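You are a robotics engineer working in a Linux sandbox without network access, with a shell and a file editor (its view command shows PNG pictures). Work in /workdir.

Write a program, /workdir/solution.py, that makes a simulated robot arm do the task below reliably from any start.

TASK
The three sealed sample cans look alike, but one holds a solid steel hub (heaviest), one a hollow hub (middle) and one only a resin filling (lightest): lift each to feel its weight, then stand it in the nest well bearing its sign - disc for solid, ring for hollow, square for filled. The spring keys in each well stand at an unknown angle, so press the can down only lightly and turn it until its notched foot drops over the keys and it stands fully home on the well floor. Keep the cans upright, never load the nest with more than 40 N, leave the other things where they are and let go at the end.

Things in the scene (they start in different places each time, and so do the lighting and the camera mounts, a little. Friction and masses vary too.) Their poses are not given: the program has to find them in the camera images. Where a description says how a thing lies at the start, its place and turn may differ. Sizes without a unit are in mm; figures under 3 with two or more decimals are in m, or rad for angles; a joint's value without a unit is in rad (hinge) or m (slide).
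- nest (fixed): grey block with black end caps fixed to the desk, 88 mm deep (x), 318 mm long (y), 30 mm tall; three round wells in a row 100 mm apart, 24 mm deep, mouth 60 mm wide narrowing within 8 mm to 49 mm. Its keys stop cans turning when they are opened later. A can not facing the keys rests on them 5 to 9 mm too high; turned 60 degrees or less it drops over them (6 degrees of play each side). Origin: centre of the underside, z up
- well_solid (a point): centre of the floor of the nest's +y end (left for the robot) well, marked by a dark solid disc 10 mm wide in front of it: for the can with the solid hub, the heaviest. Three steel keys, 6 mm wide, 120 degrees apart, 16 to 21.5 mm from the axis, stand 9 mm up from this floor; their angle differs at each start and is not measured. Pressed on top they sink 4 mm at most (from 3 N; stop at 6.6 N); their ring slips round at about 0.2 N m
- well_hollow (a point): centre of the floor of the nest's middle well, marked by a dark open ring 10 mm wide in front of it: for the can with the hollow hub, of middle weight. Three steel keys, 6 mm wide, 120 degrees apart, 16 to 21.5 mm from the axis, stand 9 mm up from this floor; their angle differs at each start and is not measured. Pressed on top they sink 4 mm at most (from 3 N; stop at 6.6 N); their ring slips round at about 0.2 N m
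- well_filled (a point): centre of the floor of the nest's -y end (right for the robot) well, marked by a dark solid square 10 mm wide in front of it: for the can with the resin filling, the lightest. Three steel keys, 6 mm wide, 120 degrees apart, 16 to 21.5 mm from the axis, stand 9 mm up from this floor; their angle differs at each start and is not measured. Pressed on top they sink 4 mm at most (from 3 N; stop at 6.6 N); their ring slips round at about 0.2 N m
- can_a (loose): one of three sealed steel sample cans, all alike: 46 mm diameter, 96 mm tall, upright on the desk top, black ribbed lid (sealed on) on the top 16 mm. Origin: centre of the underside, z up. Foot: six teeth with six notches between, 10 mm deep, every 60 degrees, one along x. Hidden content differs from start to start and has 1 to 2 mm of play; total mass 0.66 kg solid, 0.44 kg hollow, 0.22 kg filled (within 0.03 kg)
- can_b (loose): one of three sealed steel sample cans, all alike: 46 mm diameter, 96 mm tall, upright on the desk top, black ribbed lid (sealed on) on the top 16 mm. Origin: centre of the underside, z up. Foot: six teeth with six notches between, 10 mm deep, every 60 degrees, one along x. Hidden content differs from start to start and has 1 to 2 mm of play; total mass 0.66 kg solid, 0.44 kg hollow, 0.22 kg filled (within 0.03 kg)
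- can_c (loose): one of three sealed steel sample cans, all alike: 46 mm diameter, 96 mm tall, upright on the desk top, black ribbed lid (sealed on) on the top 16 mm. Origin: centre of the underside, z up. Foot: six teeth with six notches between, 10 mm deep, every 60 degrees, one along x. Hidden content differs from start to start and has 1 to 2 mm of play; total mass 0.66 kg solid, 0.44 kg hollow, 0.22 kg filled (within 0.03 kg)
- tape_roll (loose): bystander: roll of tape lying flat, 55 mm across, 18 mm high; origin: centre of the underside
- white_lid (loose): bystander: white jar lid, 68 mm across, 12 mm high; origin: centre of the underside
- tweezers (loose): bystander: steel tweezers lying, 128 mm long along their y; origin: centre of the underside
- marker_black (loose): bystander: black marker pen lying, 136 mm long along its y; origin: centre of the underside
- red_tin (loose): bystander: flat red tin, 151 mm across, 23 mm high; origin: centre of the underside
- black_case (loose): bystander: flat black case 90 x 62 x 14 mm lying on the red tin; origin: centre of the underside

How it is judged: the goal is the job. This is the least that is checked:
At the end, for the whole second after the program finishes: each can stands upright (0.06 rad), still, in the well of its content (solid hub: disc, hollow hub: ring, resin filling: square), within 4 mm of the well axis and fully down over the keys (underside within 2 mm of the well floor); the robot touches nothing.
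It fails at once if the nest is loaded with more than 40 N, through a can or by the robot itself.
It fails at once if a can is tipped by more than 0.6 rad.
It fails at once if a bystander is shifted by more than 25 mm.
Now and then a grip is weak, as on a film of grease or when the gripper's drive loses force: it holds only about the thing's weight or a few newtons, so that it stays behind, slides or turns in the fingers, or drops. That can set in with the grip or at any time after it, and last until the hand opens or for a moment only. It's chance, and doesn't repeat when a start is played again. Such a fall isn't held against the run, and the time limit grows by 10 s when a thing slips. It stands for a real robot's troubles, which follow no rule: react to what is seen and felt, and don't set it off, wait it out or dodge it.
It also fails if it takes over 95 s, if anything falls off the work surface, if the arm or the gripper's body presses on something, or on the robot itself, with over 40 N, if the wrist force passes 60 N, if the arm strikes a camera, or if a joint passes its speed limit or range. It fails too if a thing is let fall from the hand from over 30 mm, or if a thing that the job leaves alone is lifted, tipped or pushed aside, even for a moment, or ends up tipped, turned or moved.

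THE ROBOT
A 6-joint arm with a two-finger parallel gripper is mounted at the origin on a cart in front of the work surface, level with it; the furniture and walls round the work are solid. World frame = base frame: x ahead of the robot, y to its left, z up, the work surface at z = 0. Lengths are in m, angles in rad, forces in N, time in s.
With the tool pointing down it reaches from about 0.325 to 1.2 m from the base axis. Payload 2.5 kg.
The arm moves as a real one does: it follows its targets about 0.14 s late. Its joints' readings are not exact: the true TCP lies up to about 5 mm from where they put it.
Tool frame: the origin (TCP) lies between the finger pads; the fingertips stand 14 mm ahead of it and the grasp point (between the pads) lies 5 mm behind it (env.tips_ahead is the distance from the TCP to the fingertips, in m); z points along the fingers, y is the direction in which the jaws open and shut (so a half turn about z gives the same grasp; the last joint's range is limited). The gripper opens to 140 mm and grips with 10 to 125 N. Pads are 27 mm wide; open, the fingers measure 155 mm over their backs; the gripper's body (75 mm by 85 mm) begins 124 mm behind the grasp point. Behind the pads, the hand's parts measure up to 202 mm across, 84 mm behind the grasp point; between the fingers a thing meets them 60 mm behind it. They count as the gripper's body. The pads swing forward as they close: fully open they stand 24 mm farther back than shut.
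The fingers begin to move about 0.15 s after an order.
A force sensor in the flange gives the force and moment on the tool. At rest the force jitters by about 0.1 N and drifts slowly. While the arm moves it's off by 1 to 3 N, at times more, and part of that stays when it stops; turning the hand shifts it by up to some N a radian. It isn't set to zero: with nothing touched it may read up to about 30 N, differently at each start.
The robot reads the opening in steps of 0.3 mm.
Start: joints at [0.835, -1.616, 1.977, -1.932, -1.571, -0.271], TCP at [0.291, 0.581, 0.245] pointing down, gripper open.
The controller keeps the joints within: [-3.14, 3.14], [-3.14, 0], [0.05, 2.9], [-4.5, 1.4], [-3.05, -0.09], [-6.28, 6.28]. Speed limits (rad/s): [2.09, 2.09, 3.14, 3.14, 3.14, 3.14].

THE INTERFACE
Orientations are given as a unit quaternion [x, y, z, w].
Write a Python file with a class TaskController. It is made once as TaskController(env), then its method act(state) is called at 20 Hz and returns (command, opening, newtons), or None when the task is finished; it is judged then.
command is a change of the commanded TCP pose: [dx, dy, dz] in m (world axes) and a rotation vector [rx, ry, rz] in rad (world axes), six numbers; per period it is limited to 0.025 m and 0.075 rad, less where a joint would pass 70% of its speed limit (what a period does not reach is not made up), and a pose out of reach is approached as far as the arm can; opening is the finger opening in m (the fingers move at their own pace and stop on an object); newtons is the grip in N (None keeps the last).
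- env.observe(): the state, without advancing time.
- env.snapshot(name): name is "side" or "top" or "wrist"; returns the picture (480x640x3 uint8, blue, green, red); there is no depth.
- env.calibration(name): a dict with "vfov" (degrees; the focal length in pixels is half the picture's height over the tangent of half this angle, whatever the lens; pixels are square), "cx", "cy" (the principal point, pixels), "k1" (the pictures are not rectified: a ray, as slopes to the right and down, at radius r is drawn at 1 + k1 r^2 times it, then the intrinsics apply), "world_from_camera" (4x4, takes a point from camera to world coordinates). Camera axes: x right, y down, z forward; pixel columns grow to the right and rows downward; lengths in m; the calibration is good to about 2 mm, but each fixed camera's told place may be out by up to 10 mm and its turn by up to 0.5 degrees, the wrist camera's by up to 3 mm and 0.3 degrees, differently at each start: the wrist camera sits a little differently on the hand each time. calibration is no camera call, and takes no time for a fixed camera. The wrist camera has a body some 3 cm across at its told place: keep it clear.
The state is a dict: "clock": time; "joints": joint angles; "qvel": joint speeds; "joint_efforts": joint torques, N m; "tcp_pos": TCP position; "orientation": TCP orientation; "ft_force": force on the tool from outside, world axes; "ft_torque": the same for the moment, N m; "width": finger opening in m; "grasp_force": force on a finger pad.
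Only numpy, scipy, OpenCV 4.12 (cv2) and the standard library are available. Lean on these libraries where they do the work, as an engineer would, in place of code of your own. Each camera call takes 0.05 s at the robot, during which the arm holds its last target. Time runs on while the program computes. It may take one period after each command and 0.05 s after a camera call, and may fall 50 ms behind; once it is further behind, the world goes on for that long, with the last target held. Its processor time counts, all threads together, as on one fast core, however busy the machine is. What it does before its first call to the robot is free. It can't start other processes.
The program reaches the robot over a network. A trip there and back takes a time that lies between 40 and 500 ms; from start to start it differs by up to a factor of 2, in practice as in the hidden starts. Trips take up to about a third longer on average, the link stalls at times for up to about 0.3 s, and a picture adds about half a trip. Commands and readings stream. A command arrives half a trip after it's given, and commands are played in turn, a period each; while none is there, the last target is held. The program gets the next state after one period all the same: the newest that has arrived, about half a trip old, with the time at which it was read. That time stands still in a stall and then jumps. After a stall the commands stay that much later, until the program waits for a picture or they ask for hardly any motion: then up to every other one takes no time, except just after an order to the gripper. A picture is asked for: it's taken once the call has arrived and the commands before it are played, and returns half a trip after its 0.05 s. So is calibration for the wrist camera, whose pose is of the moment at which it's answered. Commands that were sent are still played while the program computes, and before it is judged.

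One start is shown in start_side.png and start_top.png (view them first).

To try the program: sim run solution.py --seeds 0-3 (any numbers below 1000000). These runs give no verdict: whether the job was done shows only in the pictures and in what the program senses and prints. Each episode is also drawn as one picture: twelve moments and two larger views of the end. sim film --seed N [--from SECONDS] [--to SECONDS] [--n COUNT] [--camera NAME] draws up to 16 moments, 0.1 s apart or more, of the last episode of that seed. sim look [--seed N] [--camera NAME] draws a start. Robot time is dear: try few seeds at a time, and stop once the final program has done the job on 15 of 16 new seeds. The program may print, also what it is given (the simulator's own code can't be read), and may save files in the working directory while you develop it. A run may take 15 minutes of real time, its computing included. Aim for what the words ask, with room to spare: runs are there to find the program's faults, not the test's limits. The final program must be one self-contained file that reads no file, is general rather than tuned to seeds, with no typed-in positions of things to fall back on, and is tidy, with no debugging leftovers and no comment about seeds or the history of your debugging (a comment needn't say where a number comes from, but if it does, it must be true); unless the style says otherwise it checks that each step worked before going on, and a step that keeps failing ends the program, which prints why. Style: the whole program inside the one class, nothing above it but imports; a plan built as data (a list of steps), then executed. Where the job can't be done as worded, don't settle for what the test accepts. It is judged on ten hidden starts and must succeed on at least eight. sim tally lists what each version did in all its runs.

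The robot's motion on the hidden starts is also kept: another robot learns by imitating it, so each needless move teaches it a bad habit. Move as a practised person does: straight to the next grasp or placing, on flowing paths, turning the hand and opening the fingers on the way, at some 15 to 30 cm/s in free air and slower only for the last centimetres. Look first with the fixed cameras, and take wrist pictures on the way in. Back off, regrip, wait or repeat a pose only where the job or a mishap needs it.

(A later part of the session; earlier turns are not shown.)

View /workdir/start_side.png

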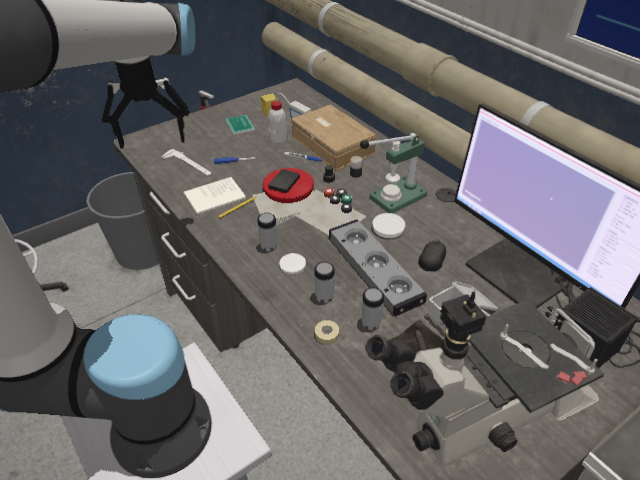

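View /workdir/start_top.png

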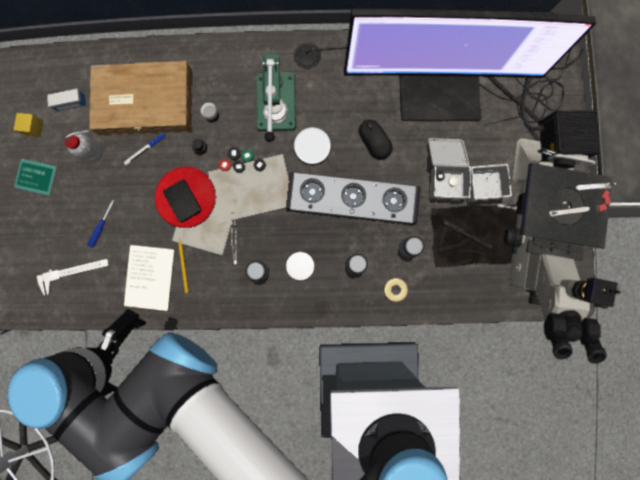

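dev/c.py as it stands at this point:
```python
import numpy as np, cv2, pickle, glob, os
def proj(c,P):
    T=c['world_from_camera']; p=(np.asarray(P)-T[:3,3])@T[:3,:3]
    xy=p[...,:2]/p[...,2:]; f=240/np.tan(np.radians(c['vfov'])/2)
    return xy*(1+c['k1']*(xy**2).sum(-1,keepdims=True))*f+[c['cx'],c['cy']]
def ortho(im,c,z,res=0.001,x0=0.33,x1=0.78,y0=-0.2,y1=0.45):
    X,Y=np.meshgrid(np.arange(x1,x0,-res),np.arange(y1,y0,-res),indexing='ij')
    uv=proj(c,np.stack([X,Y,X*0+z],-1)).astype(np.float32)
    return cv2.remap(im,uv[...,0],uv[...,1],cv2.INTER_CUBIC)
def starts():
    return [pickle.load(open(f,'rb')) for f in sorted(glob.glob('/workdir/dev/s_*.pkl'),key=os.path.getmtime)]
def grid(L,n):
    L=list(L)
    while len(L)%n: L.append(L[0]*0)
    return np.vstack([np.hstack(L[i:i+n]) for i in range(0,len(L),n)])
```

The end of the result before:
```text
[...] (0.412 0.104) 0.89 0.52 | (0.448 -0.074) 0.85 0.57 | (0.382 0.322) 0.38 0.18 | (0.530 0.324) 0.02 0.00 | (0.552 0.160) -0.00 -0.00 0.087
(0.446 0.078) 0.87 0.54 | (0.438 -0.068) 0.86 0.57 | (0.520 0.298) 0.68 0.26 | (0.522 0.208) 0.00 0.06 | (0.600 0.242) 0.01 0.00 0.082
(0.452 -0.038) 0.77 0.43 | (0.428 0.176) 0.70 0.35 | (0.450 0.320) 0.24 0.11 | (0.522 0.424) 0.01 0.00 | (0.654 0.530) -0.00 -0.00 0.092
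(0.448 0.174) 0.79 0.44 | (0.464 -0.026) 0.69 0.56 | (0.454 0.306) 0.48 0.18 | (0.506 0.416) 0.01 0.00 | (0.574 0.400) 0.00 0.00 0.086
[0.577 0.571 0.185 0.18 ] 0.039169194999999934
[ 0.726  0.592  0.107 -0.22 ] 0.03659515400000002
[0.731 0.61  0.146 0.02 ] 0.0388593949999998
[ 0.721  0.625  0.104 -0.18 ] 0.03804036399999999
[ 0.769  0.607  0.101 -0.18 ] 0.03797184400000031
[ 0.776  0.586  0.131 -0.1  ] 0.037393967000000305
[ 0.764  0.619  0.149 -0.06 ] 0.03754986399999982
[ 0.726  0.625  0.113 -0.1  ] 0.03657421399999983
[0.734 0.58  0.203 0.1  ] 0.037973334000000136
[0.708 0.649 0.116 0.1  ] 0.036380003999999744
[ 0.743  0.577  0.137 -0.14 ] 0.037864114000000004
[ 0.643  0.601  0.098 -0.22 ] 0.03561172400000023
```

```bash
cd /workdir/dev; cat > p1.py <<'E'
import numpy as np, cv2, pickle
from scipy.spatial.transform import Rotation as Rot
from scipy import ndimage as ni
def proj(c,P):
    T=c['world_from_camera']; p=(np.asarray(P)-T[:3,3])@T[:3,:3]
    xy=p[...,:2]/p[...,2:]; f=240/np.tan(np.radians(c['vfov'])/2)
    return xy*(1+c['k1']*(xy**2).sum(-1,keepdims=True))*f+[c['cx'],c['cy']]
def ortho(im,c,z,res,x0,x1,y0,y1):
    X,Y=np.meshgrid(np.arange(x1,x0,-res),np.arange(y1,y0,-res),indexing='ij')
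    uv=proj(c,np.stack([X,Y,X*0+z],-1)).astype(np.float32)
    return cv2.remap(im,uv[...,0],uv[...,1],cv2.INTER_CUBIC)
def lids(im,c,res,x0,x1,y0,y1,n):
    g=cv2.cvtColor(im,cv2.COLOR_BGR2GRAY).astype(np.float32)
    L=np.log(np.maximum(ortho(g,c,0.096,res,x0,x1,y0,y1),0)+15)
    def sh(r,a): return cv2.warpAffine(L,np.float32([[1,0,-r/res*np.cos(a)],[0,1,-r/res*np.sin(a)]]),L.shape[::-1],borderMode=cv2.BORDER_REPLICATE)
    A=np.arange(12)*np.pi/6
    I=np.array([sh(.0165,a) for a in A]);R=np.array([sh(.0215,a) for a in A])
    d=np.sort(I-R,0); s=d[:4].mean(0)-np.abs(I-L).mean(0); out=[]
    for k in range(n):
        i,j=np.unravel_index(s.argmax(),s.shape); out.append(np.array([x1-i*res,y1-j*res])); s[max(0,i-20):i+20,max(0,j-20):j+20]=-9
    return out
class TaskController:
    def __init__(s, env):
        s.env=env; s.st=env.observe(); s.p=s.st['tcp_pos'].copy(); s.yaw=2*np.arctan2(s.st['orientation'][1],s.st['orientation'][0])
        s.open=.14; s.log=[]; s.pics=[]; s.g=s.run(); s.tag=''
    def pic(s,n):
        im=s.env.snapshot(n); st=s.env.observe(); c=s.env.calibration(n); s.pics.append((n,im,c,st,s.env.observe())); return im,c
    def move(s,p,yaw=None,v=.2,tag='mv'):
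        s.tag=tag
        p=np.array(p); yaw=s.yaw if yaw is None else yaw
        n=int(max(np.linalg.norm(p-s.p)/v,abs(yaw-s.yaw)/.7,.4)*20*1.2); d=p-s.p; dy=yaw-s.yaw
        w=np.sin(np.pi*(np.arange(n)+.5)/n); w/=w.sum()
        for k in w:
            s.p=s.p+d*k; s.yaw+=dy*k; yield np.r_[d*k,0,0,dy*k]
    def wait(s,t,tag='w'):
        s.tag=tag
        for _ in range(int(t*20)): yield np.zeros(6)
    def run(s):
        im,c=s.pic('top'); cans=sorted(lids(im,c,.002,.3,.6,-.2,.5,3),key=lambda p:-p[1])
        yield from s.wait(1)
        for q in cans:
            s.open=.085
            yield from s.move([*q,.16],np.pi/2); yield from s.wait(.8)
            im,c=s.pic('wrist'); q=lids(im,c,.001,q[0]-.06,q[0]+.06,q[1]-.06,q[1]+.06,1)[0]
            yield from s.move([*q,.06],v=.12); yield from s.wait(1.2,'tare')
            s.pic('wrist'); s.open=0.0
            yield from s.wait(1.8,'close')
            s.pic('wrist')
            yield from s.move([*q,.075],v=.05,tag='lift'); yield from s.wait(1.5,'weigh')
            yield from s.move([*q,.11],v=.1,tag='lift2'); yield from s.wait(1.2,'weigh2')
            s.pic('wrist')
            if q is not None and len(s.pics)<6:
                s.pic('side')
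                yield from s.move([*q,.18],v=.2)
                yield from s.move([.592+.022,.107+.098,.18],v=.2); yield from s.wait(1); s.pic('wrist')
                yield from s.move([.592+.022,.107+.098,.105],v=.2); yield from s.wait(1); s.pic('wrist')
                yield from s.move(s.p,np.pi/3); yield from s.wait(1); s.pic('wrist')
                yield from s.move(s.p,2*np.pi/3); yield from s.wait(1); s.pic('wrist')
                yield from s.move([*s.p[:2],.18],np.pi/2); yield from s.move([*q,.18]); 
            yield from s.move([*q,.064],v=.1); yield from s.wait(.5)
            yield from s.move([*q,.0595],v=.004,tag='down'); yield from s.wait(1,'dw')
            s.open=.085; yield from s.wait(1.2,'open')
            yield from s.move([*q,.16])
    def act(s,st):
        s.st=st
        try: c=next(s.g)
        except StopIteration:
            pickle.dump((s.log,s.pics),open('/workdir/dev/e1.pkl','wb')); return None
        s.log.append((s.tag,s.p.copy(),s.yaw,s.open,st))
        return c,s.open,60
E
cd ..; sim run dev/p1.py --seeds 0; cd dev; python3 -c "
from c import *
log,pics=pickle.load(open('e1.pkl','rb'))
print(len(pics))
cv2.imwrite('v.png',grid([p[1] for p in pics[1:13]],3))
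np.set_printoptions(precision=2,suppress=True,linewidth=200)
for i,(t,p,y,o,s) in enumerate(log[:330]):
    if i%2==0: print(t,'%.2f'%s['clock'],p*1e3,s['tcp_pos']*1e3,s['ft_force'],s['ft_torque'],'%.1f %.1f'%(s['width']*1e3,s['grasp_force']),s['joint_efforts'][1:4])
"
```

View /workdir/dev/v.png

```text
seed 0: stopped at 25.44 s: the force at the wrist passed 60 N (25.44 s)
  peaks (forces smoothed over 0.04 s; joint_speed as a share of its limit): {'wrist_N': 63.72, 'joint_speed': 0.29}
seed 0 drawn, picture: /workdir/pics/film_13_0.png
1 run
Traceback (most recent call last):
  File "<string>", line 3, in <module>
    log,pics=pickle.load(open('e1.pkl','rb'))
                         ~~~~^^^^^^^^^^^^^^^
FileNotFoundError: [Errno 2] No such file or directory: 'e1.pkl'
```

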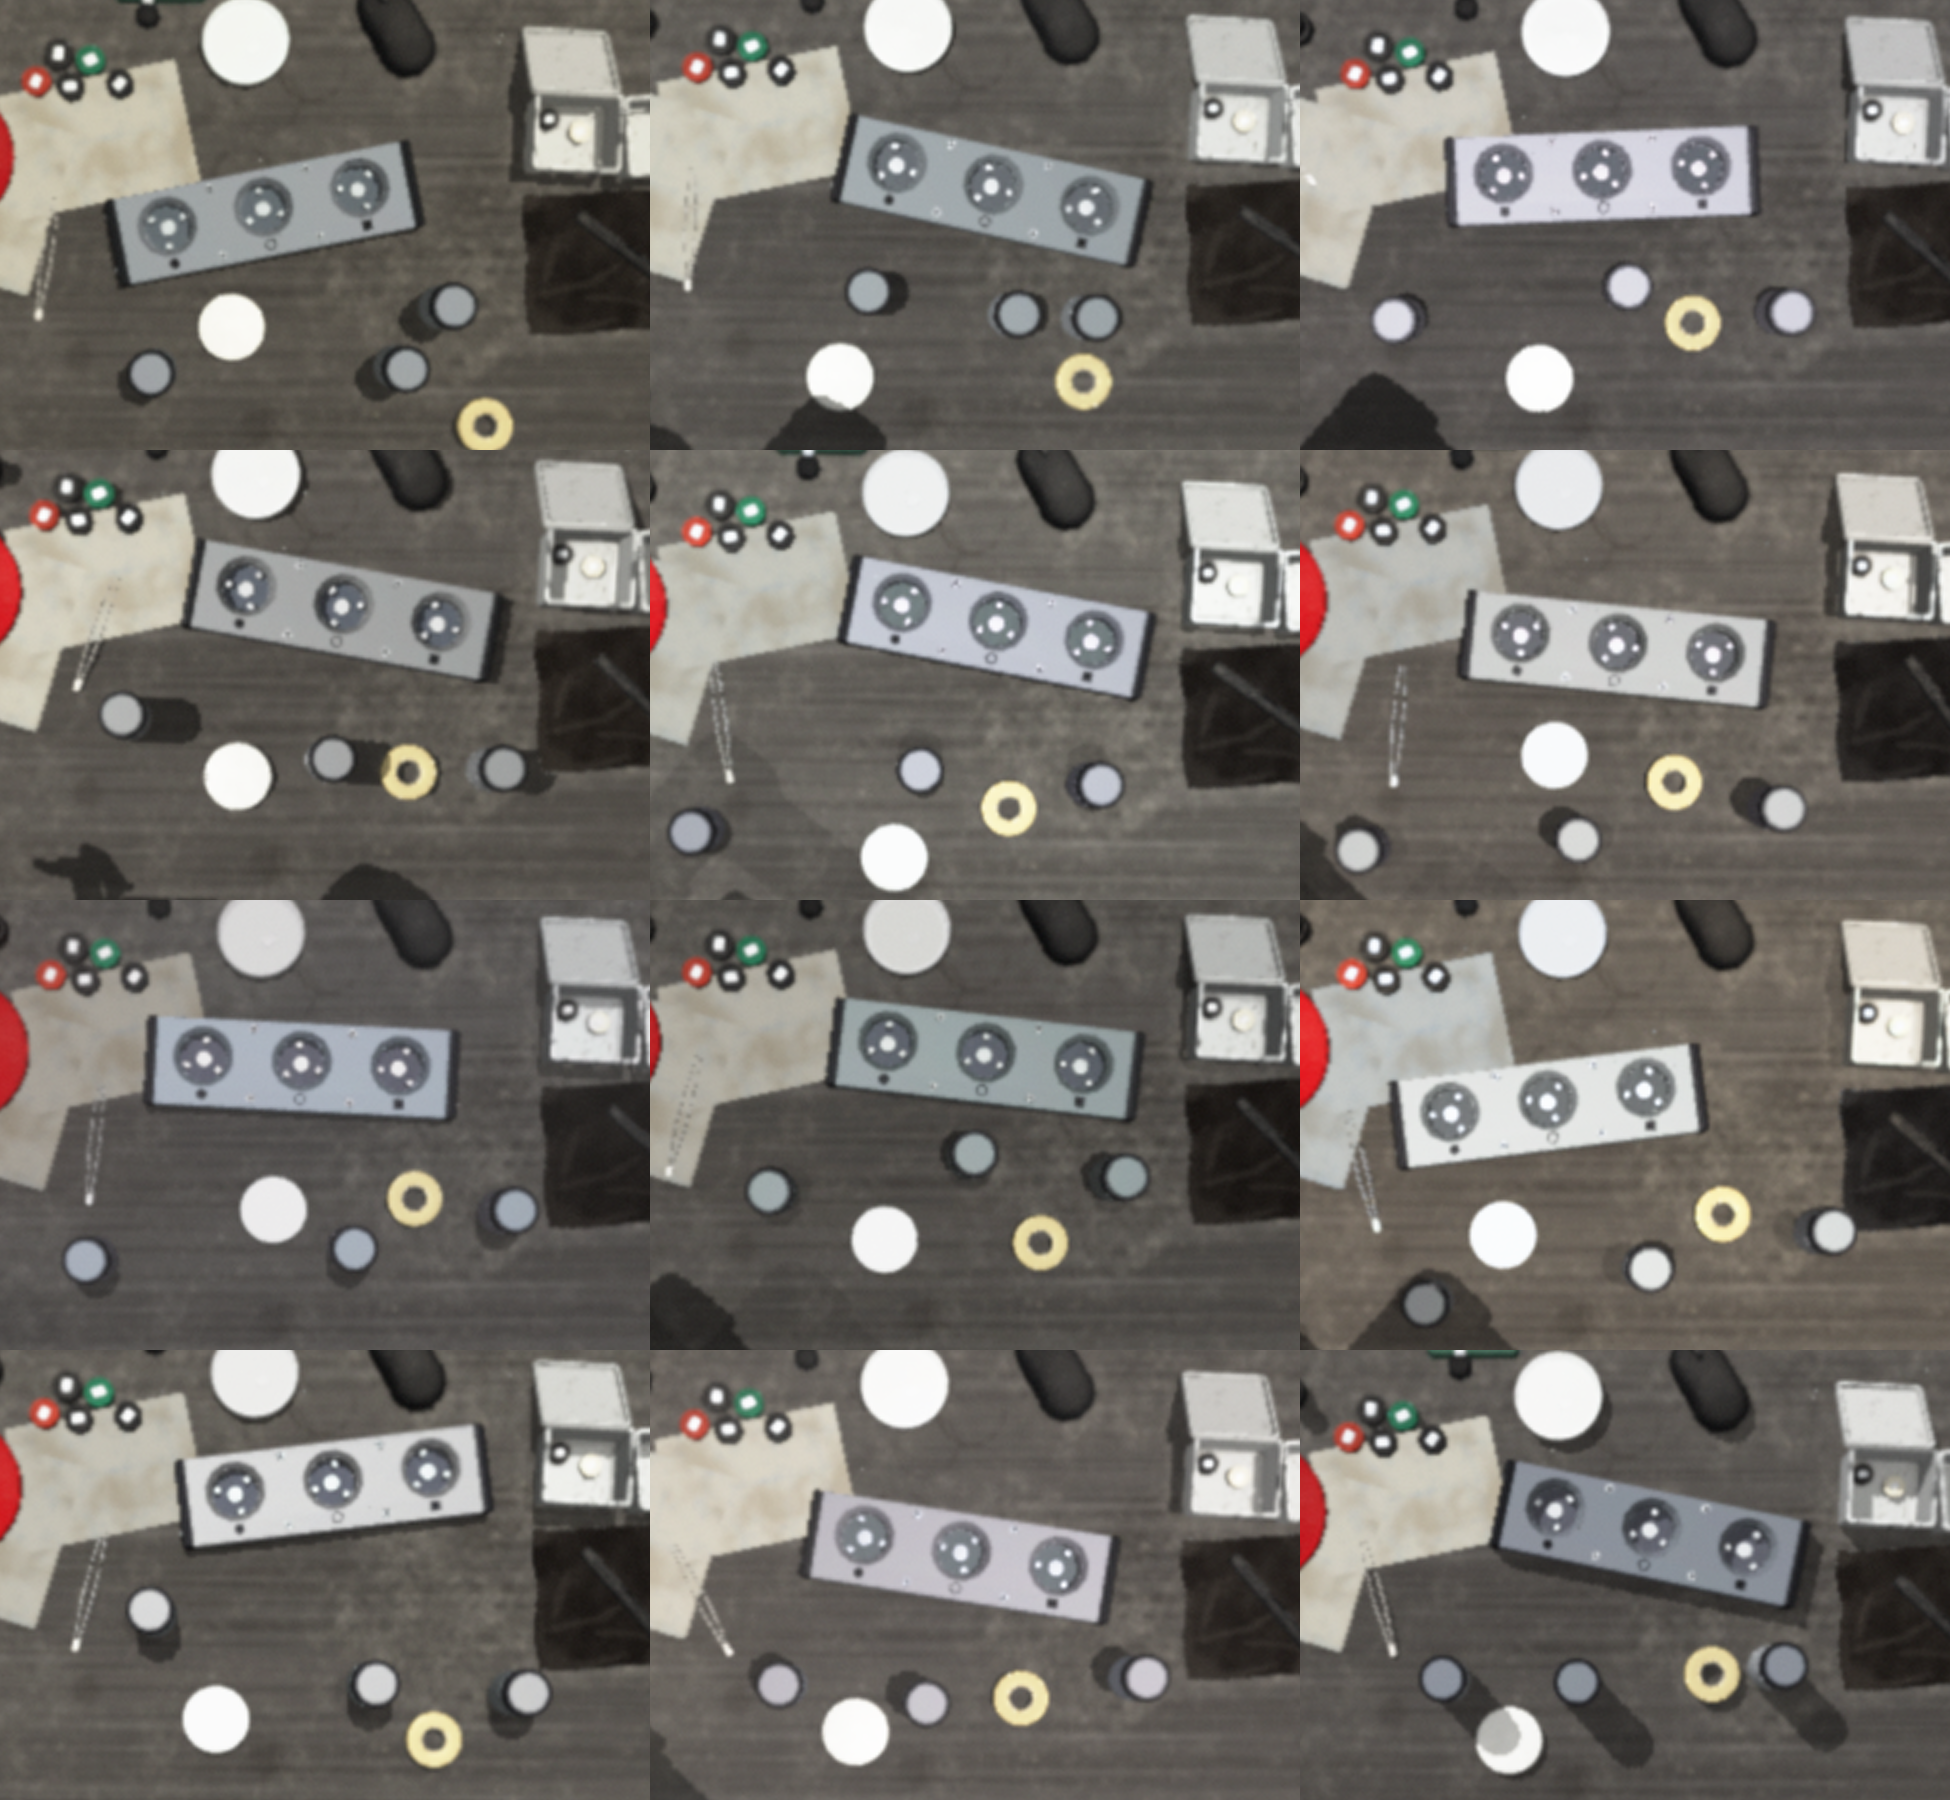

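View /workdir/pics/film_13_0.png

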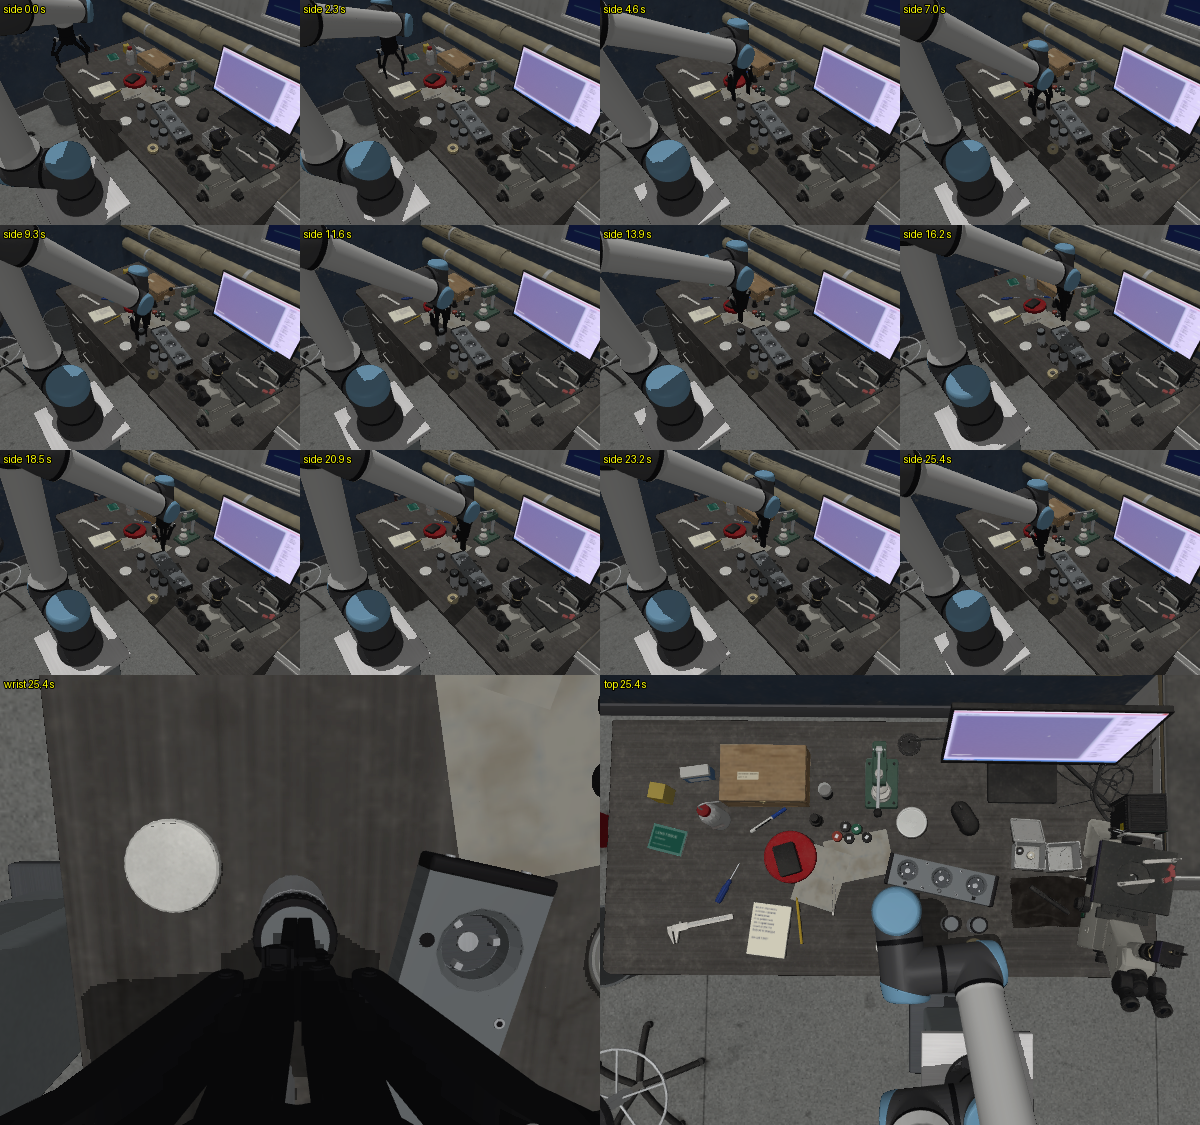

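```bash
cd /workdir/dev; python3 - <<'E'
s=open('p1.py').read()
s=s.replace("s.pics.append((n,im,c,st,s.env.observe())); return","s.pics.append((n,im,c,st,s.env.observe())); pickle.dump(('pic',s.pics[-1]),s.f); s.f.flush(); return")
s=s.replace("s.tag=''\n","s.tag=''; s.f=open('/workdir/dev/e1.pkl','wb')\n")
s=s.replace("pickle.dump((s.log,s.pics),open('/workdir/dev/e1.pkl','wb')); return None","return None")
s=s.replace("        return c,s.open,60","        pickle.dump(('log',s.log[-1]),s.f); s.f.flush()\n        if s.tag=='mv' and s.open==0 and st['width']<.03: return None\n        return c,s.open,60")
open('p1.py','w').write(s)
E
cat >> c.py <<'E'
def load(fn):
    log=[];pics=[]
    f=open(fn,'rb')
    while True:
        try: k,v=pickle.load(f)
        except Exception: break
        (log if k=='log' else pics).append(v)
    return log,pics
np.set_printoptions(precision=2,suppress=True,linewidth=200)
E
cd ..; sim run dev/p1.py --seeds 0; cd dev; python3 -c "
from c import *
log,pics=load('e1.pkl')
print(len(pics))
cv2.imwrite('v.png',grid([p[1] for p in pics[1:13]],3))
for i,(t,p,y,o,s) in enumerate(log[:330]):
    if i%2==0: print(t,'%.2f'%s['clock'],p*1e3,s['tcp_pos']*1e3,s['ft_force'],s['ft_torque'],'%.1f %.1f'%(s['width']*1e3,s['grasp_force']),s['joint_efforts'][1:4])
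"
```

View /workdir/dev/v.png

```text
seed 0: ran (14.97 s)
  peaks (forces smoothed over 0.04 s; joint_speed as a share of its limit): {'wrist_N': 6.35, 'joint_speed': 0.24}
seed 0 drawn, picture: /workdir/pics/film_14_0.png
1 run
6
w 0.00 [291.36 581.02 245.19] [291.36 581.02 245.19] [ 3.05  5.38 -8.98] [ 0.13 -0.17 -0.06] 140.0 0.0 [-40.55 -44.55  -4.29]
w 0.24 [291.36 581.02 245.19] [291.39 581.05 245.2 ] [ 3.06  5.35 -8.95] [ 0.14 -0.17 -0.05] 140.0 0.0 [-40.64 -44.59  -4.21]
w 0.34 [291.36 581.02 245.19] [291.36 581.06 245.21] [ 2.97  5.4  -8.86] [ 0.12 -0.17 -0.05] 140.0 0.0 [-40.65 -44.61  -4.23]
w 0.45 [291.36 581.02 245.19] [291.39 581.06 245.21] [ 3.18  5.31 -8.87] [ 0.13 -0.16 -0.06] 140.0 0.0 [-40.69 -44.51  -4.25]
w 0.55 [291.36 581.02 245.19] [291.38 581.06 245.21] [ 2.99  5.16 -9.06] [ 0.13 -0.16 -0.06] 140.0 0.0 [-40.68 -44.56  -4.3 ]
w 0.64 [291.36 581.02 245.19] [291.38 581.04 245.23] [ 2.93  5.39 -8.85] [ 0.12 -0.16 -0.06] 140.0 0.0 [-40.69 -44.55  -4.27]
w 0.72 [291.36 581.02 245.19] [291.36 581.07 245.22] [ 3.07  5.47 -8.93] [ 0.14 -0.17 -0.06] 140.0 0.0 [-40.64 -44.69  -4.23]
w 0.83 [291.36 581.02 245.19] [291.36 581.06 245.22] [ 3.07  5.3  -8.84] [ 0.13 -0.16 -0.06] 140.0 0.0 [-40.61 -44.57  -4.25]
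w 0.94 [291.36 581.02 245.19] [291.36 581.04 245.22] [ 2.95  5.04 -8.92] [ 0.13 -0.17 -0.06] 140.0 0.0 [-40.67 -44.55  -4.22]
w 1.04 [291.36 581.02 245.19] [291.36 581.07 245.26] [ 2.97  5.31 -8.78] [ 0.12 -0.16 -0.04] 140.0 0.0 [-40.62 -44.6   -4.21]
mv 1.14 [291.57 580.67 245.1 ] [291.36 581.06 245.23] [ 3.1   5.35 -9.08] [ 0.13 -0.17 -0.04] 140.0 0.0 [-40.7  -44.53  -4.25]
mv 1.24 [293.18 577.81 244.41] [291.42 581.05 245.23] [ 2.99  5.42 -8.99] [ 0.14 -0.17 -0.06] 140.0 0.0 [-40.68 -44.6   -4.17]
mv 1.34 [296.37 572.13 243.02] [291.47 580.89 245.17] [ 3.02  5.53 -9.19] [ 0.16 -0.14 -0.05] 140.0 0.0 [-41.41 -44.08  -4.24]
mv 1.44 [301.1  563.74 240.97] [292.22 579.62 244.87] [ 2.83  5.87 -9.62] [ 0.2  -0.16 -0.06] 128.0 0.0 [-41.57 -43.7   -4.29]
mv 1.53 [307.28 552.77 238.29] [293.85 576.64 244.13] [ 2.04  6.43 -9.26] [ 0.21 -0.13 -0.06] 105.1 0.0 [-41.7  -43.42  -4.26]
mv 1.64 [314.82 539.39 235.03] [297.49 570.24 242.61] [ 3.28  6.1  -8.31] [ 0.22 -0.15 -0.06] 85.2 0.0 [-40.99 -43.49  -4.33]
mv 1.74 [323.58 523.84 231.23] [302.48 561.49 240.49] [ 3.02  6.51 -9.08] [ 0.21 -0.15 -0.07] 84.9 0.0 [-39.79 -43.49  -4.3 ]
mv 1.84 [333.43 506.35 226.97] [308.85 550.24 237.72] [ 2.1   6.23 -9.24] [ 0.21 -0.11 -0.06] 84.9 0.0 [-38.4  -43.42  -4.28]
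mv 1.94 [344.21 487.23 222.3 ] [316.65 536.61 234.43] [ 3.02  6.35 -9.3 ] [ 0.2  -0.12 -0.06] 84.9 0.0 [-36.97 -43.7   -4.26]
mv 2.04 [355.73 466.78 217.31] [325.55 520.82 230.52] [ 2.69  6.42 -9.54] [ 0.19 -0.12 -0.06] 84.9 0.0 [-35.14 -43.74  -4.31]
mv 2.15 [367.8  445.34 212.07] [336.4  501.64 225.85] [ 1.3   6.87 -9.56] [ 0.2  -0.11 -0.05] 84.9 0.0 [-33.15 -43.83  -4.26]
mv 2.25 [380.24 423.27 206.69] [347.4 482.3 221.2] [ 1.8   6.02 -8.36] [ 0.17 -0.11 -0.04] 84.9 0.0 [-31.27 -43.93  -4.23]
mv 2.34 [392.83 400.92 201.23] [358.04 463.46 216.57] [ 2.08  6.62 -9.58] [ 0.17 -0.14 -0.06] 84.9 0.0 [-29.65 -43.98  -4.29]
mv 2.43 [405.37 378.66 195.8 ] [369.11 443.87 211.76] [ 1.6   6.24 -9.6 ] [ 0.18 -0.11 -0.05] 84.9 0.0 [-28.09 -43.92  -4.27]
mv 2.54 [417.66 356.86 190.48] [382.57 420.03 205.95] [-0.15  5.79 -9.03] [ 0.17 -0.11 -0.06] 84.9 0.0 [-26.49 -43.99  -4.23]
mv 2.64 [429.48 335.87 185.35] [395.09 397.82 200.5 ] [ 1.33  5.78 -9.27] [ 0.15 -0.13 -0.06] 84.9 0.0 [-25.33 -43.92  -4.27]
mv 2.74 [440.65 316.05 180.51] [407.51 375.75 195.11] [  1.05   6.7  -10.29] [ 0.15 -0.1  -0.06] 84.9 0.0 [-24.33 -43.86  -4.31]
mv 2.84 [450.98 297.71 176.04] [419.64 354.16 189.8 ] [ 0.57  5.32 -9.28] [ 0.14 -0.1  -0.05] 84.9 0.0 [-23.88 -43.64  -4.21]
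mv 2.94 [460.31 281.15 172.  ] [431.35 333.44 184.82] [ 1.56  6.21 -9.06] [ 0.13 -0.12 -0.07] 84.9 0.0 [-23.7  -43.6   -4.26]
mv 3.03 [468.48 266.66 168.46] [441.36 315.49 180.34] [ 1.14  5.03 -8.31] [ 0.12 -0.13 -0.06] 84.9 0.0 [-23.78 -43.28  -4.18]
mv 3.14 [475.35 254.46 165.48] [452.33 295.92 175.57] [ 0.06  4.85 -9.14] [ 0.09 -0.11 -0.03] 84.9 0.0 [-24.12 -43.1   -4.13]
mv 3.24 [480.81 244.75 163.11] [461.4  279.72 171.63] [ 0.38  5.02 -8.87] [ 0.12 -0.11 -0.04] 84.9 0.0 [-24.63 -42.79  -4.21]
mv 3.35 [484.78 237.71 161.39] [469.92 264.52 167.94] [-0.37  4.25 -8.95] [ 0.1  -0.11 -0.05] 84.9 0.0 [-25.24 -42.54  -4.21]
mv 3.44 [487.19 233.43 160.35] [475.88 253.77 165.29] [-0.47  5.19 -8.76] [ 0.1  -0.1  -0.05] 84.9 0.0 [-25.75 -42.37  -4.09]
mv 3.53 [488. 232. 160.] [480.68 245.16 163.17] [  0.14   5.74 -10.04] [ 0.1  -0.12 -0.06] 84.9 0.0 [-26.21 -42.19  -4.16]
w 3.64 [488. 232. 160.] [484.76 237.85 161.38] [ -0.42   4.66 -10.29] [ 0.08 -0.13 -0.04] 84.9 0.0 [-26.68 -42.05  -4.15]
w 3.73 [488. 232. 160.] [486.78 234.23 160.55] [-0.17  5.32 -9.76] [ 0.1  -0.11 -0.05] 84.9 0.0 [-26.72 -41.97  -4.17]
w 3.84 [488. 232. 160.] [487.72 232.51 160.12] [-0.5   5.14 -9.27] [ 0.14 -0.09 -0.05] 84.9 0.0 [-25.92 -41.86  -4.24]
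w 3.94 [488. 232. 160.] [487.95 232.14 160.06] [-0.76  5.57 -9.42] [ 0.16 -0.06 -0.05] 84.9 0.0 [-25.42 -41.78  -4.22]
w 4.04 [488. 232. 160.] [487.98 232.05 160.02] [-0.6   5.69 -9.07] [ 0.17 -0.07 -0.05] 84.9 0.0 [-25.35 -41.9   -4.23]
w 4.13 [488. 232. 160.] [488.01 232.02 160.03] [-0.62  5.32 -8.84] [ 0.16 -0.07 -0.05] 84.9 0.0 [-25.3  -41.84  -4.22]
w 4.24 [488. 232. 160.] [487.99 232.04 160.01] [-0.86  5.63 -8.88] [ 0.17 -0.06 -0.05] 84.9 0.0 [-25.35 -41.84  -4.31]
w 4.34 [488. 232. 160.] [488.03 232.05 160.04] [-0.67  5.61 -9.06] [ 0.17 -0.08 -0.05] 84.9 0.0 [-25.3  -41.85  -4.18]
mv 4.72 [487.9  231.98 157.55] [488.02 232.04 160.06] [-0.68  5.74 -9.13] [ 0.17 -0.08 -0.05] 84.9 0.0 [-25.34 -41.88  -4.28]
mv 4.82 [487.62 231.9  150.45] [488.01 232.05 160.03] [-0.67  5.67 -9.1 ] [ 0.18 -0.06 -0.05] 84.9 0.0 [-24.71 -41.38  -4.39]
mv 4.92 [487.18 231.79 139.39] [488.05 232.02 159.28] [-0.32  5.8  -8.44] [ 0.16 -0.08 -0.06] 84.9 0.0 [-22.21 -39.85  -4.55]
mv 5.02 [486.62 231.65 125.45] [488.01 232.02 155.61] [-0.56  5.22 -8.56] [ 0.16 -0.07 -0.05] 84.9 0.0 [-21.35 -39.12  -4.58]
mv 5.12 [486.  231.5 110. ] [487.78 231.96 147.93] [-1.14  5.29 -8.57] [ 0.15 -0.07 -0.04] 84.9 0.0 [-21.76 -39.13  -4.58]
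mv 5.22 [485.38 231.35  94.55] [487.33 231.85 136.62] [ 0.19  4.72 -7.93] [ 0.16 -0.07 -0.04] 84.9 0.0 [-23.15 -39.11  -4.49]
mv 5.31 [484.82 231.21  80.61] [486.84 231.71 123.98] [ 0.32  4.94 -9.83] [ 0.15 -0.09 -0.05] 84.9 0.0 [-24.97 -39.32  -4.3 ]
mv 5.42 [484.38 231.1   69.55] [486.12 231.55 107.58] [-0.9   5.61 -9.78] [ 0.15 -0.07 -0.04] 84.9 0.0 [-27.67 -39.41  -4.25]
mv 5.52 [484.1  231.02  62.45] [485.46 231.39  92.71] [-0.94  4.52 -8.52] [ 0.15 -0.08 -0.05] 84.9 0.0 [-30.52 -39.15  -4.01]
mv 5.62 [484. 231.  60.] [484.81 231.21  78.56] [-0.78  5.74 -9.7 ] [ 0.16 -0.08 -0.05] 84.9 0.0 [-33.57 -39.01  -3.91]
tare 5.72 [484. 231.  60.] [484.34 231.13  69.37] [ 0.22  4.81 -9.57] [ 0.16 -0.1  -0.06] 84.9 0.0 [-35.67 -38.92  -3.77]
tare 5.83 [484. 231.  60.] [483.9  231.    62.79] [-0.53  5.44 -9.8 ] [ 0.18 -0.07 -0.06] 84.9 0.0 [-36.56 -38.3   -3.84]
tare 5.92 [484. 231.  60.] [483.86 231.    60.76] [ 0.01  5.25 -9.18] [ 0.16 -0.07 -0.04] 84.9 0.0 [-33.31 -36.79  -4.11]
tare 6.03 [484. 231.  60.] [483.94 231.01  60.15] [-0.21  5.55 -8.99] [ 0.16 -0.09 -0.06] 84.9 0.0 [-31.64 -35.96  -4.1 ]
tare 6.12 [484. 231.  60.] [483.99 231.02  60.05] [-0.28  5.54 -9.28] [ 0.17 -0.09 -0.05] 84.9 0.0 [-31.25 -35.84  -4.21]
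tare 6.22 [484. 231.  60.] [483.99 231.04  60.02] [-0.37  5.49 -9.38] [ 0.17 -0.09 -0.05] 84.9 0.0 [-31.19 -35.78  -4.25]
tare 6.32 [484. 231.  60.] [484.   231.01  60.02] [-0.13  5.44 -9.3 ] [ 0.17 -0.09 -0.04] 84.9 0.0 [-31.08 -35.8   -4.33]
tare 6.42 [484. 231.  60.] [484.03 231.02  60.04] [-0.2   5.63 -9.3 ] [ 0.16 -0.08 -0.05] 84.9 0.0 [-31.11 -35.82  -4.24]
tare 6.52 [484. 231.  60.] [484.   231.03  60.03] [-0.2   5.49 -9.18] [ 0.16 -0.09 -0.06] 84.9 0.0 [-31.16 -35.84  -4.24]
tare 6.62 [484. 231.  60.] [484.   231.03  60.04] [-0.21  5.79 -9.11] [ 0.16 -0.09 -0.05] 84.9 0.0 [-31.15 -35.83  -4.32]
tare 6.72 [484. 231.  60.] [483.99 231.03  60.01] [-0.47  5.4  -9.19] [ 0.17 -0.1  -0.05] 84.9 0.0 [-31.12 -35.84  -4.24]
tare 6.82 [484. 231.  60.] [484.   231.    59.99] [-0.08  5.61 -9.31] [ 0.18 -0.08 -0.05] 84.9 0.0 [-31.18 -35.85  -4.3 ]
close 7.18 [484. 231.  60.] [484.   231.03  60.03] [-0.45  5.67 -9.1 ] [ 0.16 -0.08 -0.05] 84.9 0.0 [-31.08 -35.84  -4.24]
close 7.28 [484. 231.  60.] [484.03 231.02  60.05] [-0.09  5.7  -9.02] [ 0.16 -0.08 -0.05] 84.9 0.0 [-31.08 -35.9   -4.27]
close 7.39 [484. 231.  60.] [483.99 231.04  60.  ] [-0.2   5.53 -9.16] [ 0.17 -0.11 -0.05] 82.6 0.0 [-31.08 -35.76  -4.24]
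close 7.49 [484. 231.  60.] [484.02 231.04  60.03] [-0.19  5.57 -9.28] [ 0.16 -0.08 -0.04] 58.4 0.0 [-31.11 -35.86  -4.27]
close 7.58 [484. 231.  60.] [484.12 231.05  60.14] [-3.65  5.28 -2.81] [ 0.06  1.18 -0.06] 44.4 58.6 [-28.56 -34.63  -4.7 ]
close 7.69 [484. 231.  60.] [484.08 231.06  60.16] [-2.46  5.74 -3.88] [ 0.12  0.8  -0.05] 44.4 58.7 [-28.73 -34.87  -4.37]
close 7.79 [484. 231.  60.] [484.11 231.05  60.15] [-1.01  5.77 -6.68] [ 0.16  0.19 -0.05] 44.4 59.0 [-29.96 -35.11  -4.16]
close 7.88 [484. 231.  60.] [483.87 231.03  59.95] [-0.86  5.27 -8.91] [ 0.17  0.14 -0.06] 45.6 4.7 [-31.21 -36.47  -4.54]
close 7.98 [484. 231.  60.] [483.92 231.01  59.97] [-0.69  5.55 -9.11] [ 0.17  0.16 -0.05] 45.9 3.8 [-31.17 -36.33  -4.51]
close 8.09 [484. 231.  60.] [483.93 231.02  60.  ] [-0.83  5.74 -8.83] [ 0.17  0.16 -0.06] 45.9 3.8 [-31.14 -36.4   -4.45]
close 8.18 [484. 231.  60.] [483.92 231.02  59.96] [-0.69  5.69 -8.85] [ 0.17  0.17 -0.05] 45.9 3.8 [-31.16 -36.37  -4.47]
close 8.28 [484. 231.  60.] [483.88 231.05  59.94] [-0.91  5.57 -8.99] [ 0.17  0.17 -0.05] 45.9 3.8 [-31.14 -36.33  -4.51]
close 8.38 [484. 231.  60.] [483.94 230.98  59.98] [-0.92  5.81 -8.92] [ 0.16  0.17 -0.06] 45.9 3.8 [-31.17 -36.32  -4.5 ]
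close 8.47 [484. 231.  60.] [483.91 231.03  59.98] [-0.79  5.56 -8.71] [ 0.17  0.17 -0.05] 45.9 3.8 [-31.14 -36.3   -4.51]
close 8.58 [484. 231.  60.] [483.92 231.02  59.96] [-0.82  5.81 -8.89] [ 0.16  0.16 -0.05] 45.9 3.8 [-31.16 -36.36  -4.5 ]
close 8.68 [484. 231.  60.] [483.93 231.01  59.96] [-0.93  5.62 -8.96] [ 0.17  0.16 -0.05] 45.9 3.8 [-31.13 -36.38  -4.5 ]
close 8.78 [484. 231.  60.] [483.88 231.04  59.93] [-0.76  5.71 -8.97] [ 0.17  0.17 -0.05] 45.9 3.8 [-31.2  -36.3   -4.49]
close 8.88 [484. 231.  60.] [483.88 231.05  59.96] [-0.89  5.54 -9.01] [ 0.17  0.16 -0.05] 45.9 3.8 [-31.13 -36.35  -4.45]
lift 9.25 [484.   231.    61.75] [483.89 230.99  59.95] [-0.92  5.62 -8.77] [ 0.17  0.17 -0.05] 45.9 3.8 [-31.2  -36.33  -4.5 ]
lift 9.37 [484.  231.   66.2] [483.9  231.    59.96] [-0.5   5.48 -9.38] [ 0.17  0.13 -0.04] 45.9 3.8 [-31.93 -36.5   -4.35]
lift 9.45 [484.   231.    71.25] [483.81 231.02  60.35] [-0.93  5.51 -9.77] [ 0.16  0.13 -0.05] 45.9 3.8 [-34.16 -37.66  -4.28]
lift 9.56 [484.   231.    74.55] [483.77 230.98  62.89] [-0.86  5.37 -9.99] [ 0.16  0.15 -0.05] 45.9 3.7 [-33.7  -37.73  -4.34]
weigh 9.66 [484. 231.  75.] [483.83 231.03  66.98] [-1.17  4.46 -9.38] [ 0.15  0.2  -0.04] 45.9 3.5 [-31.14 -37.27  -4.52]
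weigh 9.76 [484. 231.  75.] [483.91 231.    71.17] [-1.09  4.92 -9.34] [ 0.15  0.2  -0.05] 45.9 3.3 [-28.14 -36.58  -4.77]
weigh 9.86 [484. 231.  75.] [483.97 231.03  73.82] [-1.54  5.28 -9.08] [ 0.15  0.21 -0.04] 45.9 3.1 [-27.62 -36.58  -4.75]
weigh 9.96 [484. 231.  75.] [483.92 231.03  74.67] [-1.18  4.88 -8.99] [ 0.15  0.19 -0.05] 45.6 3.7 [-29.43 -37.43  -4.61]
weigh 10.05 [484. 231.  75.] [483.89 231.04  74.87] [-1.42  4.97 -9.34] [ 0.14  0.2  -0.04] 45.6 3.8 [-30.   -37.64  -4.6 ]
weigh 10.16 [484. 231.  75.] [483.89 231.04  74.92] [-1.16  5.2  -9.09] [ 0.16  0.17 -0.06] 45.6 3.8 [-30.15 -37.71  -4.56]
weigh 10.27 [484. 231.  75.] [483.85 231.03  74.92] [-1.21  5.28 -9.33] [ 0.14  0.17 -0.04] 45.6 3.8 [-30.22 -37.66  -4.56]
weigh 10.37 [484. 231.  75.] [483.86 231.05  74.94] [-1.43  5.13 -9.05] [ 0.15  0.17 -0.04] 45.6 3.8 [-30.26 -37.71  -4.52]
weigh 10.46 [484. 231.  75.] [483.88 231.02  74.93] [-1.22  4.98 -8.99] [ 0.16  0.16 -0.04] 45.6 3.8 [-30.14 -37.64  -4.61]
weigh 10.55 [484. 231.  75.] [483.87 231.    74.93] [-1.07  5.22 -9.2 ] [ 0.16  0.16 -0.06] 45.6 3.8 [-30.23 -37.65  -4.53]
weigh 10.67 [484. 231.  75.] [483.89 231.01  74.94] [-1.11  5.18 -9.14] [ 0.15  0.16 -0.06] 45.6 3.8 [-30.17 -37.66  -4.52]
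weigh 10.76 [484. 231.  75.] [483.84 231.02  74.92] [-1.28  4.91 -9.2 ] [ 0.16  0.17 -0.05] 45.6 3.8 [-30.26 -37.66  -4.48]
weigh 10.85 [484. 231.  75.] [483.84 231.02  74.91] [-1.23  5.15 -9.26] [ 0.15  0.17 -0.05] 45.6 3.8 [-30.22 -37.68  -4.49]
weigh 10.96 [484. 231.  75.] [483.87 231.02  74.95] [-1.21  5.05 -9.27] [ 0.15  0.17 -0.05] 45.6 3.8 [-30.2  -37.67  -4.49]
weigh 11.06 [484. 231.  75.] [483.88 231.02  74.93] [-1.08  4.8  -9.21] [ 0.15  0.16 -0.05] 45.6 3.8 [-30.18 -37.68  -4.58]
lift2 11.16 [484.   231.    76.06] [483.88 231.03  74.93] [-1.43  5.07 -9.07] [ 0.15  0.17 -0.04] 45.6 3.8 [-30.17 -37.59  -4.59]
lift2 11.26 [484.   231.    83.75] [483.89 231.01  74.94] [-1.32  4.88 -9.12] [ 0.16  0.18 -0.06] 45.6 3.8 [-30.13 -37.7   -4.51]
lift2 11.36 [484.   231.    95.54] [483.79 230.99  75.08] [-1.43  5.17 -9.69] [ 0.16  0.16 -0.05] 45.6 3.8 [-33.6  -38.74  -4.31]
lift2 11.46 [484.   231.   105.91] [483.64 230.99  77.85] [ -0.51   4.95 -10.86] [ 0.15  0.12 -0.03] 45.6 3.8 [-36.85 -40.54  -3.97]
lift2 11.56 [484. 231. 110.] [483.71 230.98  85.63] [-1.54  5.35 -9.96] [ 0.16  0.17 -0.05] 45.6 3.8 [-32.77 -39.98  -4.38]
weigh2 11.67 [484. 231. 110.] [483.92 231.05  96.99] [-1.37  4.79 -9.15] [ 0.15  0.23 -0.05] 45.6 3.8 [-25.26 -37.94  -4.94]
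weigh2 11.76 [484. 231. 110.] [484.13 231.06 104.83] [-1.29  4.88 -8.34] [ 0.14  0.2  -0.04] 45.6 3.8 [-21.22 -36.57  -5.11]
weigh2 11.86 [484. 231. 110.] [484.15 231.04 108.69] [-1.05  5.43 -9.25] [ 0.16  0.14 -0.03] 45.4 3.8 [-24.42 -38.27  -4.79]
weigh2 11.97 [484. 231. 110.] [483.99 231.06 109.71] [-0.6   5.63 -9.95] [ 0.15  0.13 -0.05] 45.1 3.8 [-26.97 -39.51  -4.57]
weigh2 12.05 [484. 231. 110.] [483.93 231.04 109.87] [ -0.85   5.37 -10.12] [ 0.16  0.14 -0.04] 45.1 3.8 [-27.53 -39.77  -4.57]
weigh2 12.16 [484. 231. 110.] [483.92 230.99 109.92] [ -0.62   5.65 -10.02] [ 0.16  0.14 -0.05] 45.1 3.8 [-27.67 -39.85  -4.56]
weigh2 12.25 [484. 231. 110.] [483.89 231.04 109.94] [ -0.48   5.49 -10.01] [ 0.17  0.13 -0.05] 45.1 3.8 [-27.74 -39.82  -4.46]
weigh2 12.36 [484. 231. 110.] [483.88 231.   109.94] [ -0.48   5.29 -10.26] [ 0.16  0.14 -0.05] 45.1 3.8 [-27.69 -39.9   -4.5 ]
weigh2 12.46 [484. 231. 110.] [483.89 231.01 109.92] [ -0.75   5.53 -10.12] [ 0.16  0.13 -0.05] 45.1 3.8 [-27.74 -39.87  -4.58]
weigh2 12.55 [484. 231. 110.] [483.91 231.02 109.93] [-0.56  5.36 -9.92] [ 0.16  0.13 -0.06] 45.1 3.8 [-27.77 -39.89  -4.49]
weigh2 12.66 [484. 231. 110.] [483.88 231.   109.93] [-0.29  5.64 -9.63] [ 0.18  0.14 -0.06] 45.1 3.8 [-27.69 -39.81  -4.57]
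weigh2 12.76 [484. 231. 110.] [483.92 231.01 109.95] [-0.56  5.34 -9.85] [ 0.17  0.14 -0.05] 45.1 3.8 [-27.75 -39.89  -4.5 ]
mv 13.32 [484.   231.   118.19] [483.88 231.03 109.94] [ -0.67   5.34 -10.13] [ 0.16  0.15 -0.06] 45.1 3.8 [-27.75 -39.94  -4.58]
mv 13.43 [484.   231.   138.92] [483.86 231.02 110.  ] [ -0.83   5.59 -10.13] [ 0.16  0.13 -0.07] 45.1 3.8 [-30.52 -40.95  -4.24]
mv 13.53 [484.  231.  162.5] [483.64 230.95 112.91] [ -0.26   6.36 -11.33] [ 0.17 -0.12 -0.05] 38.0 0.0 [-38.83 -44.57  -3.04]
```

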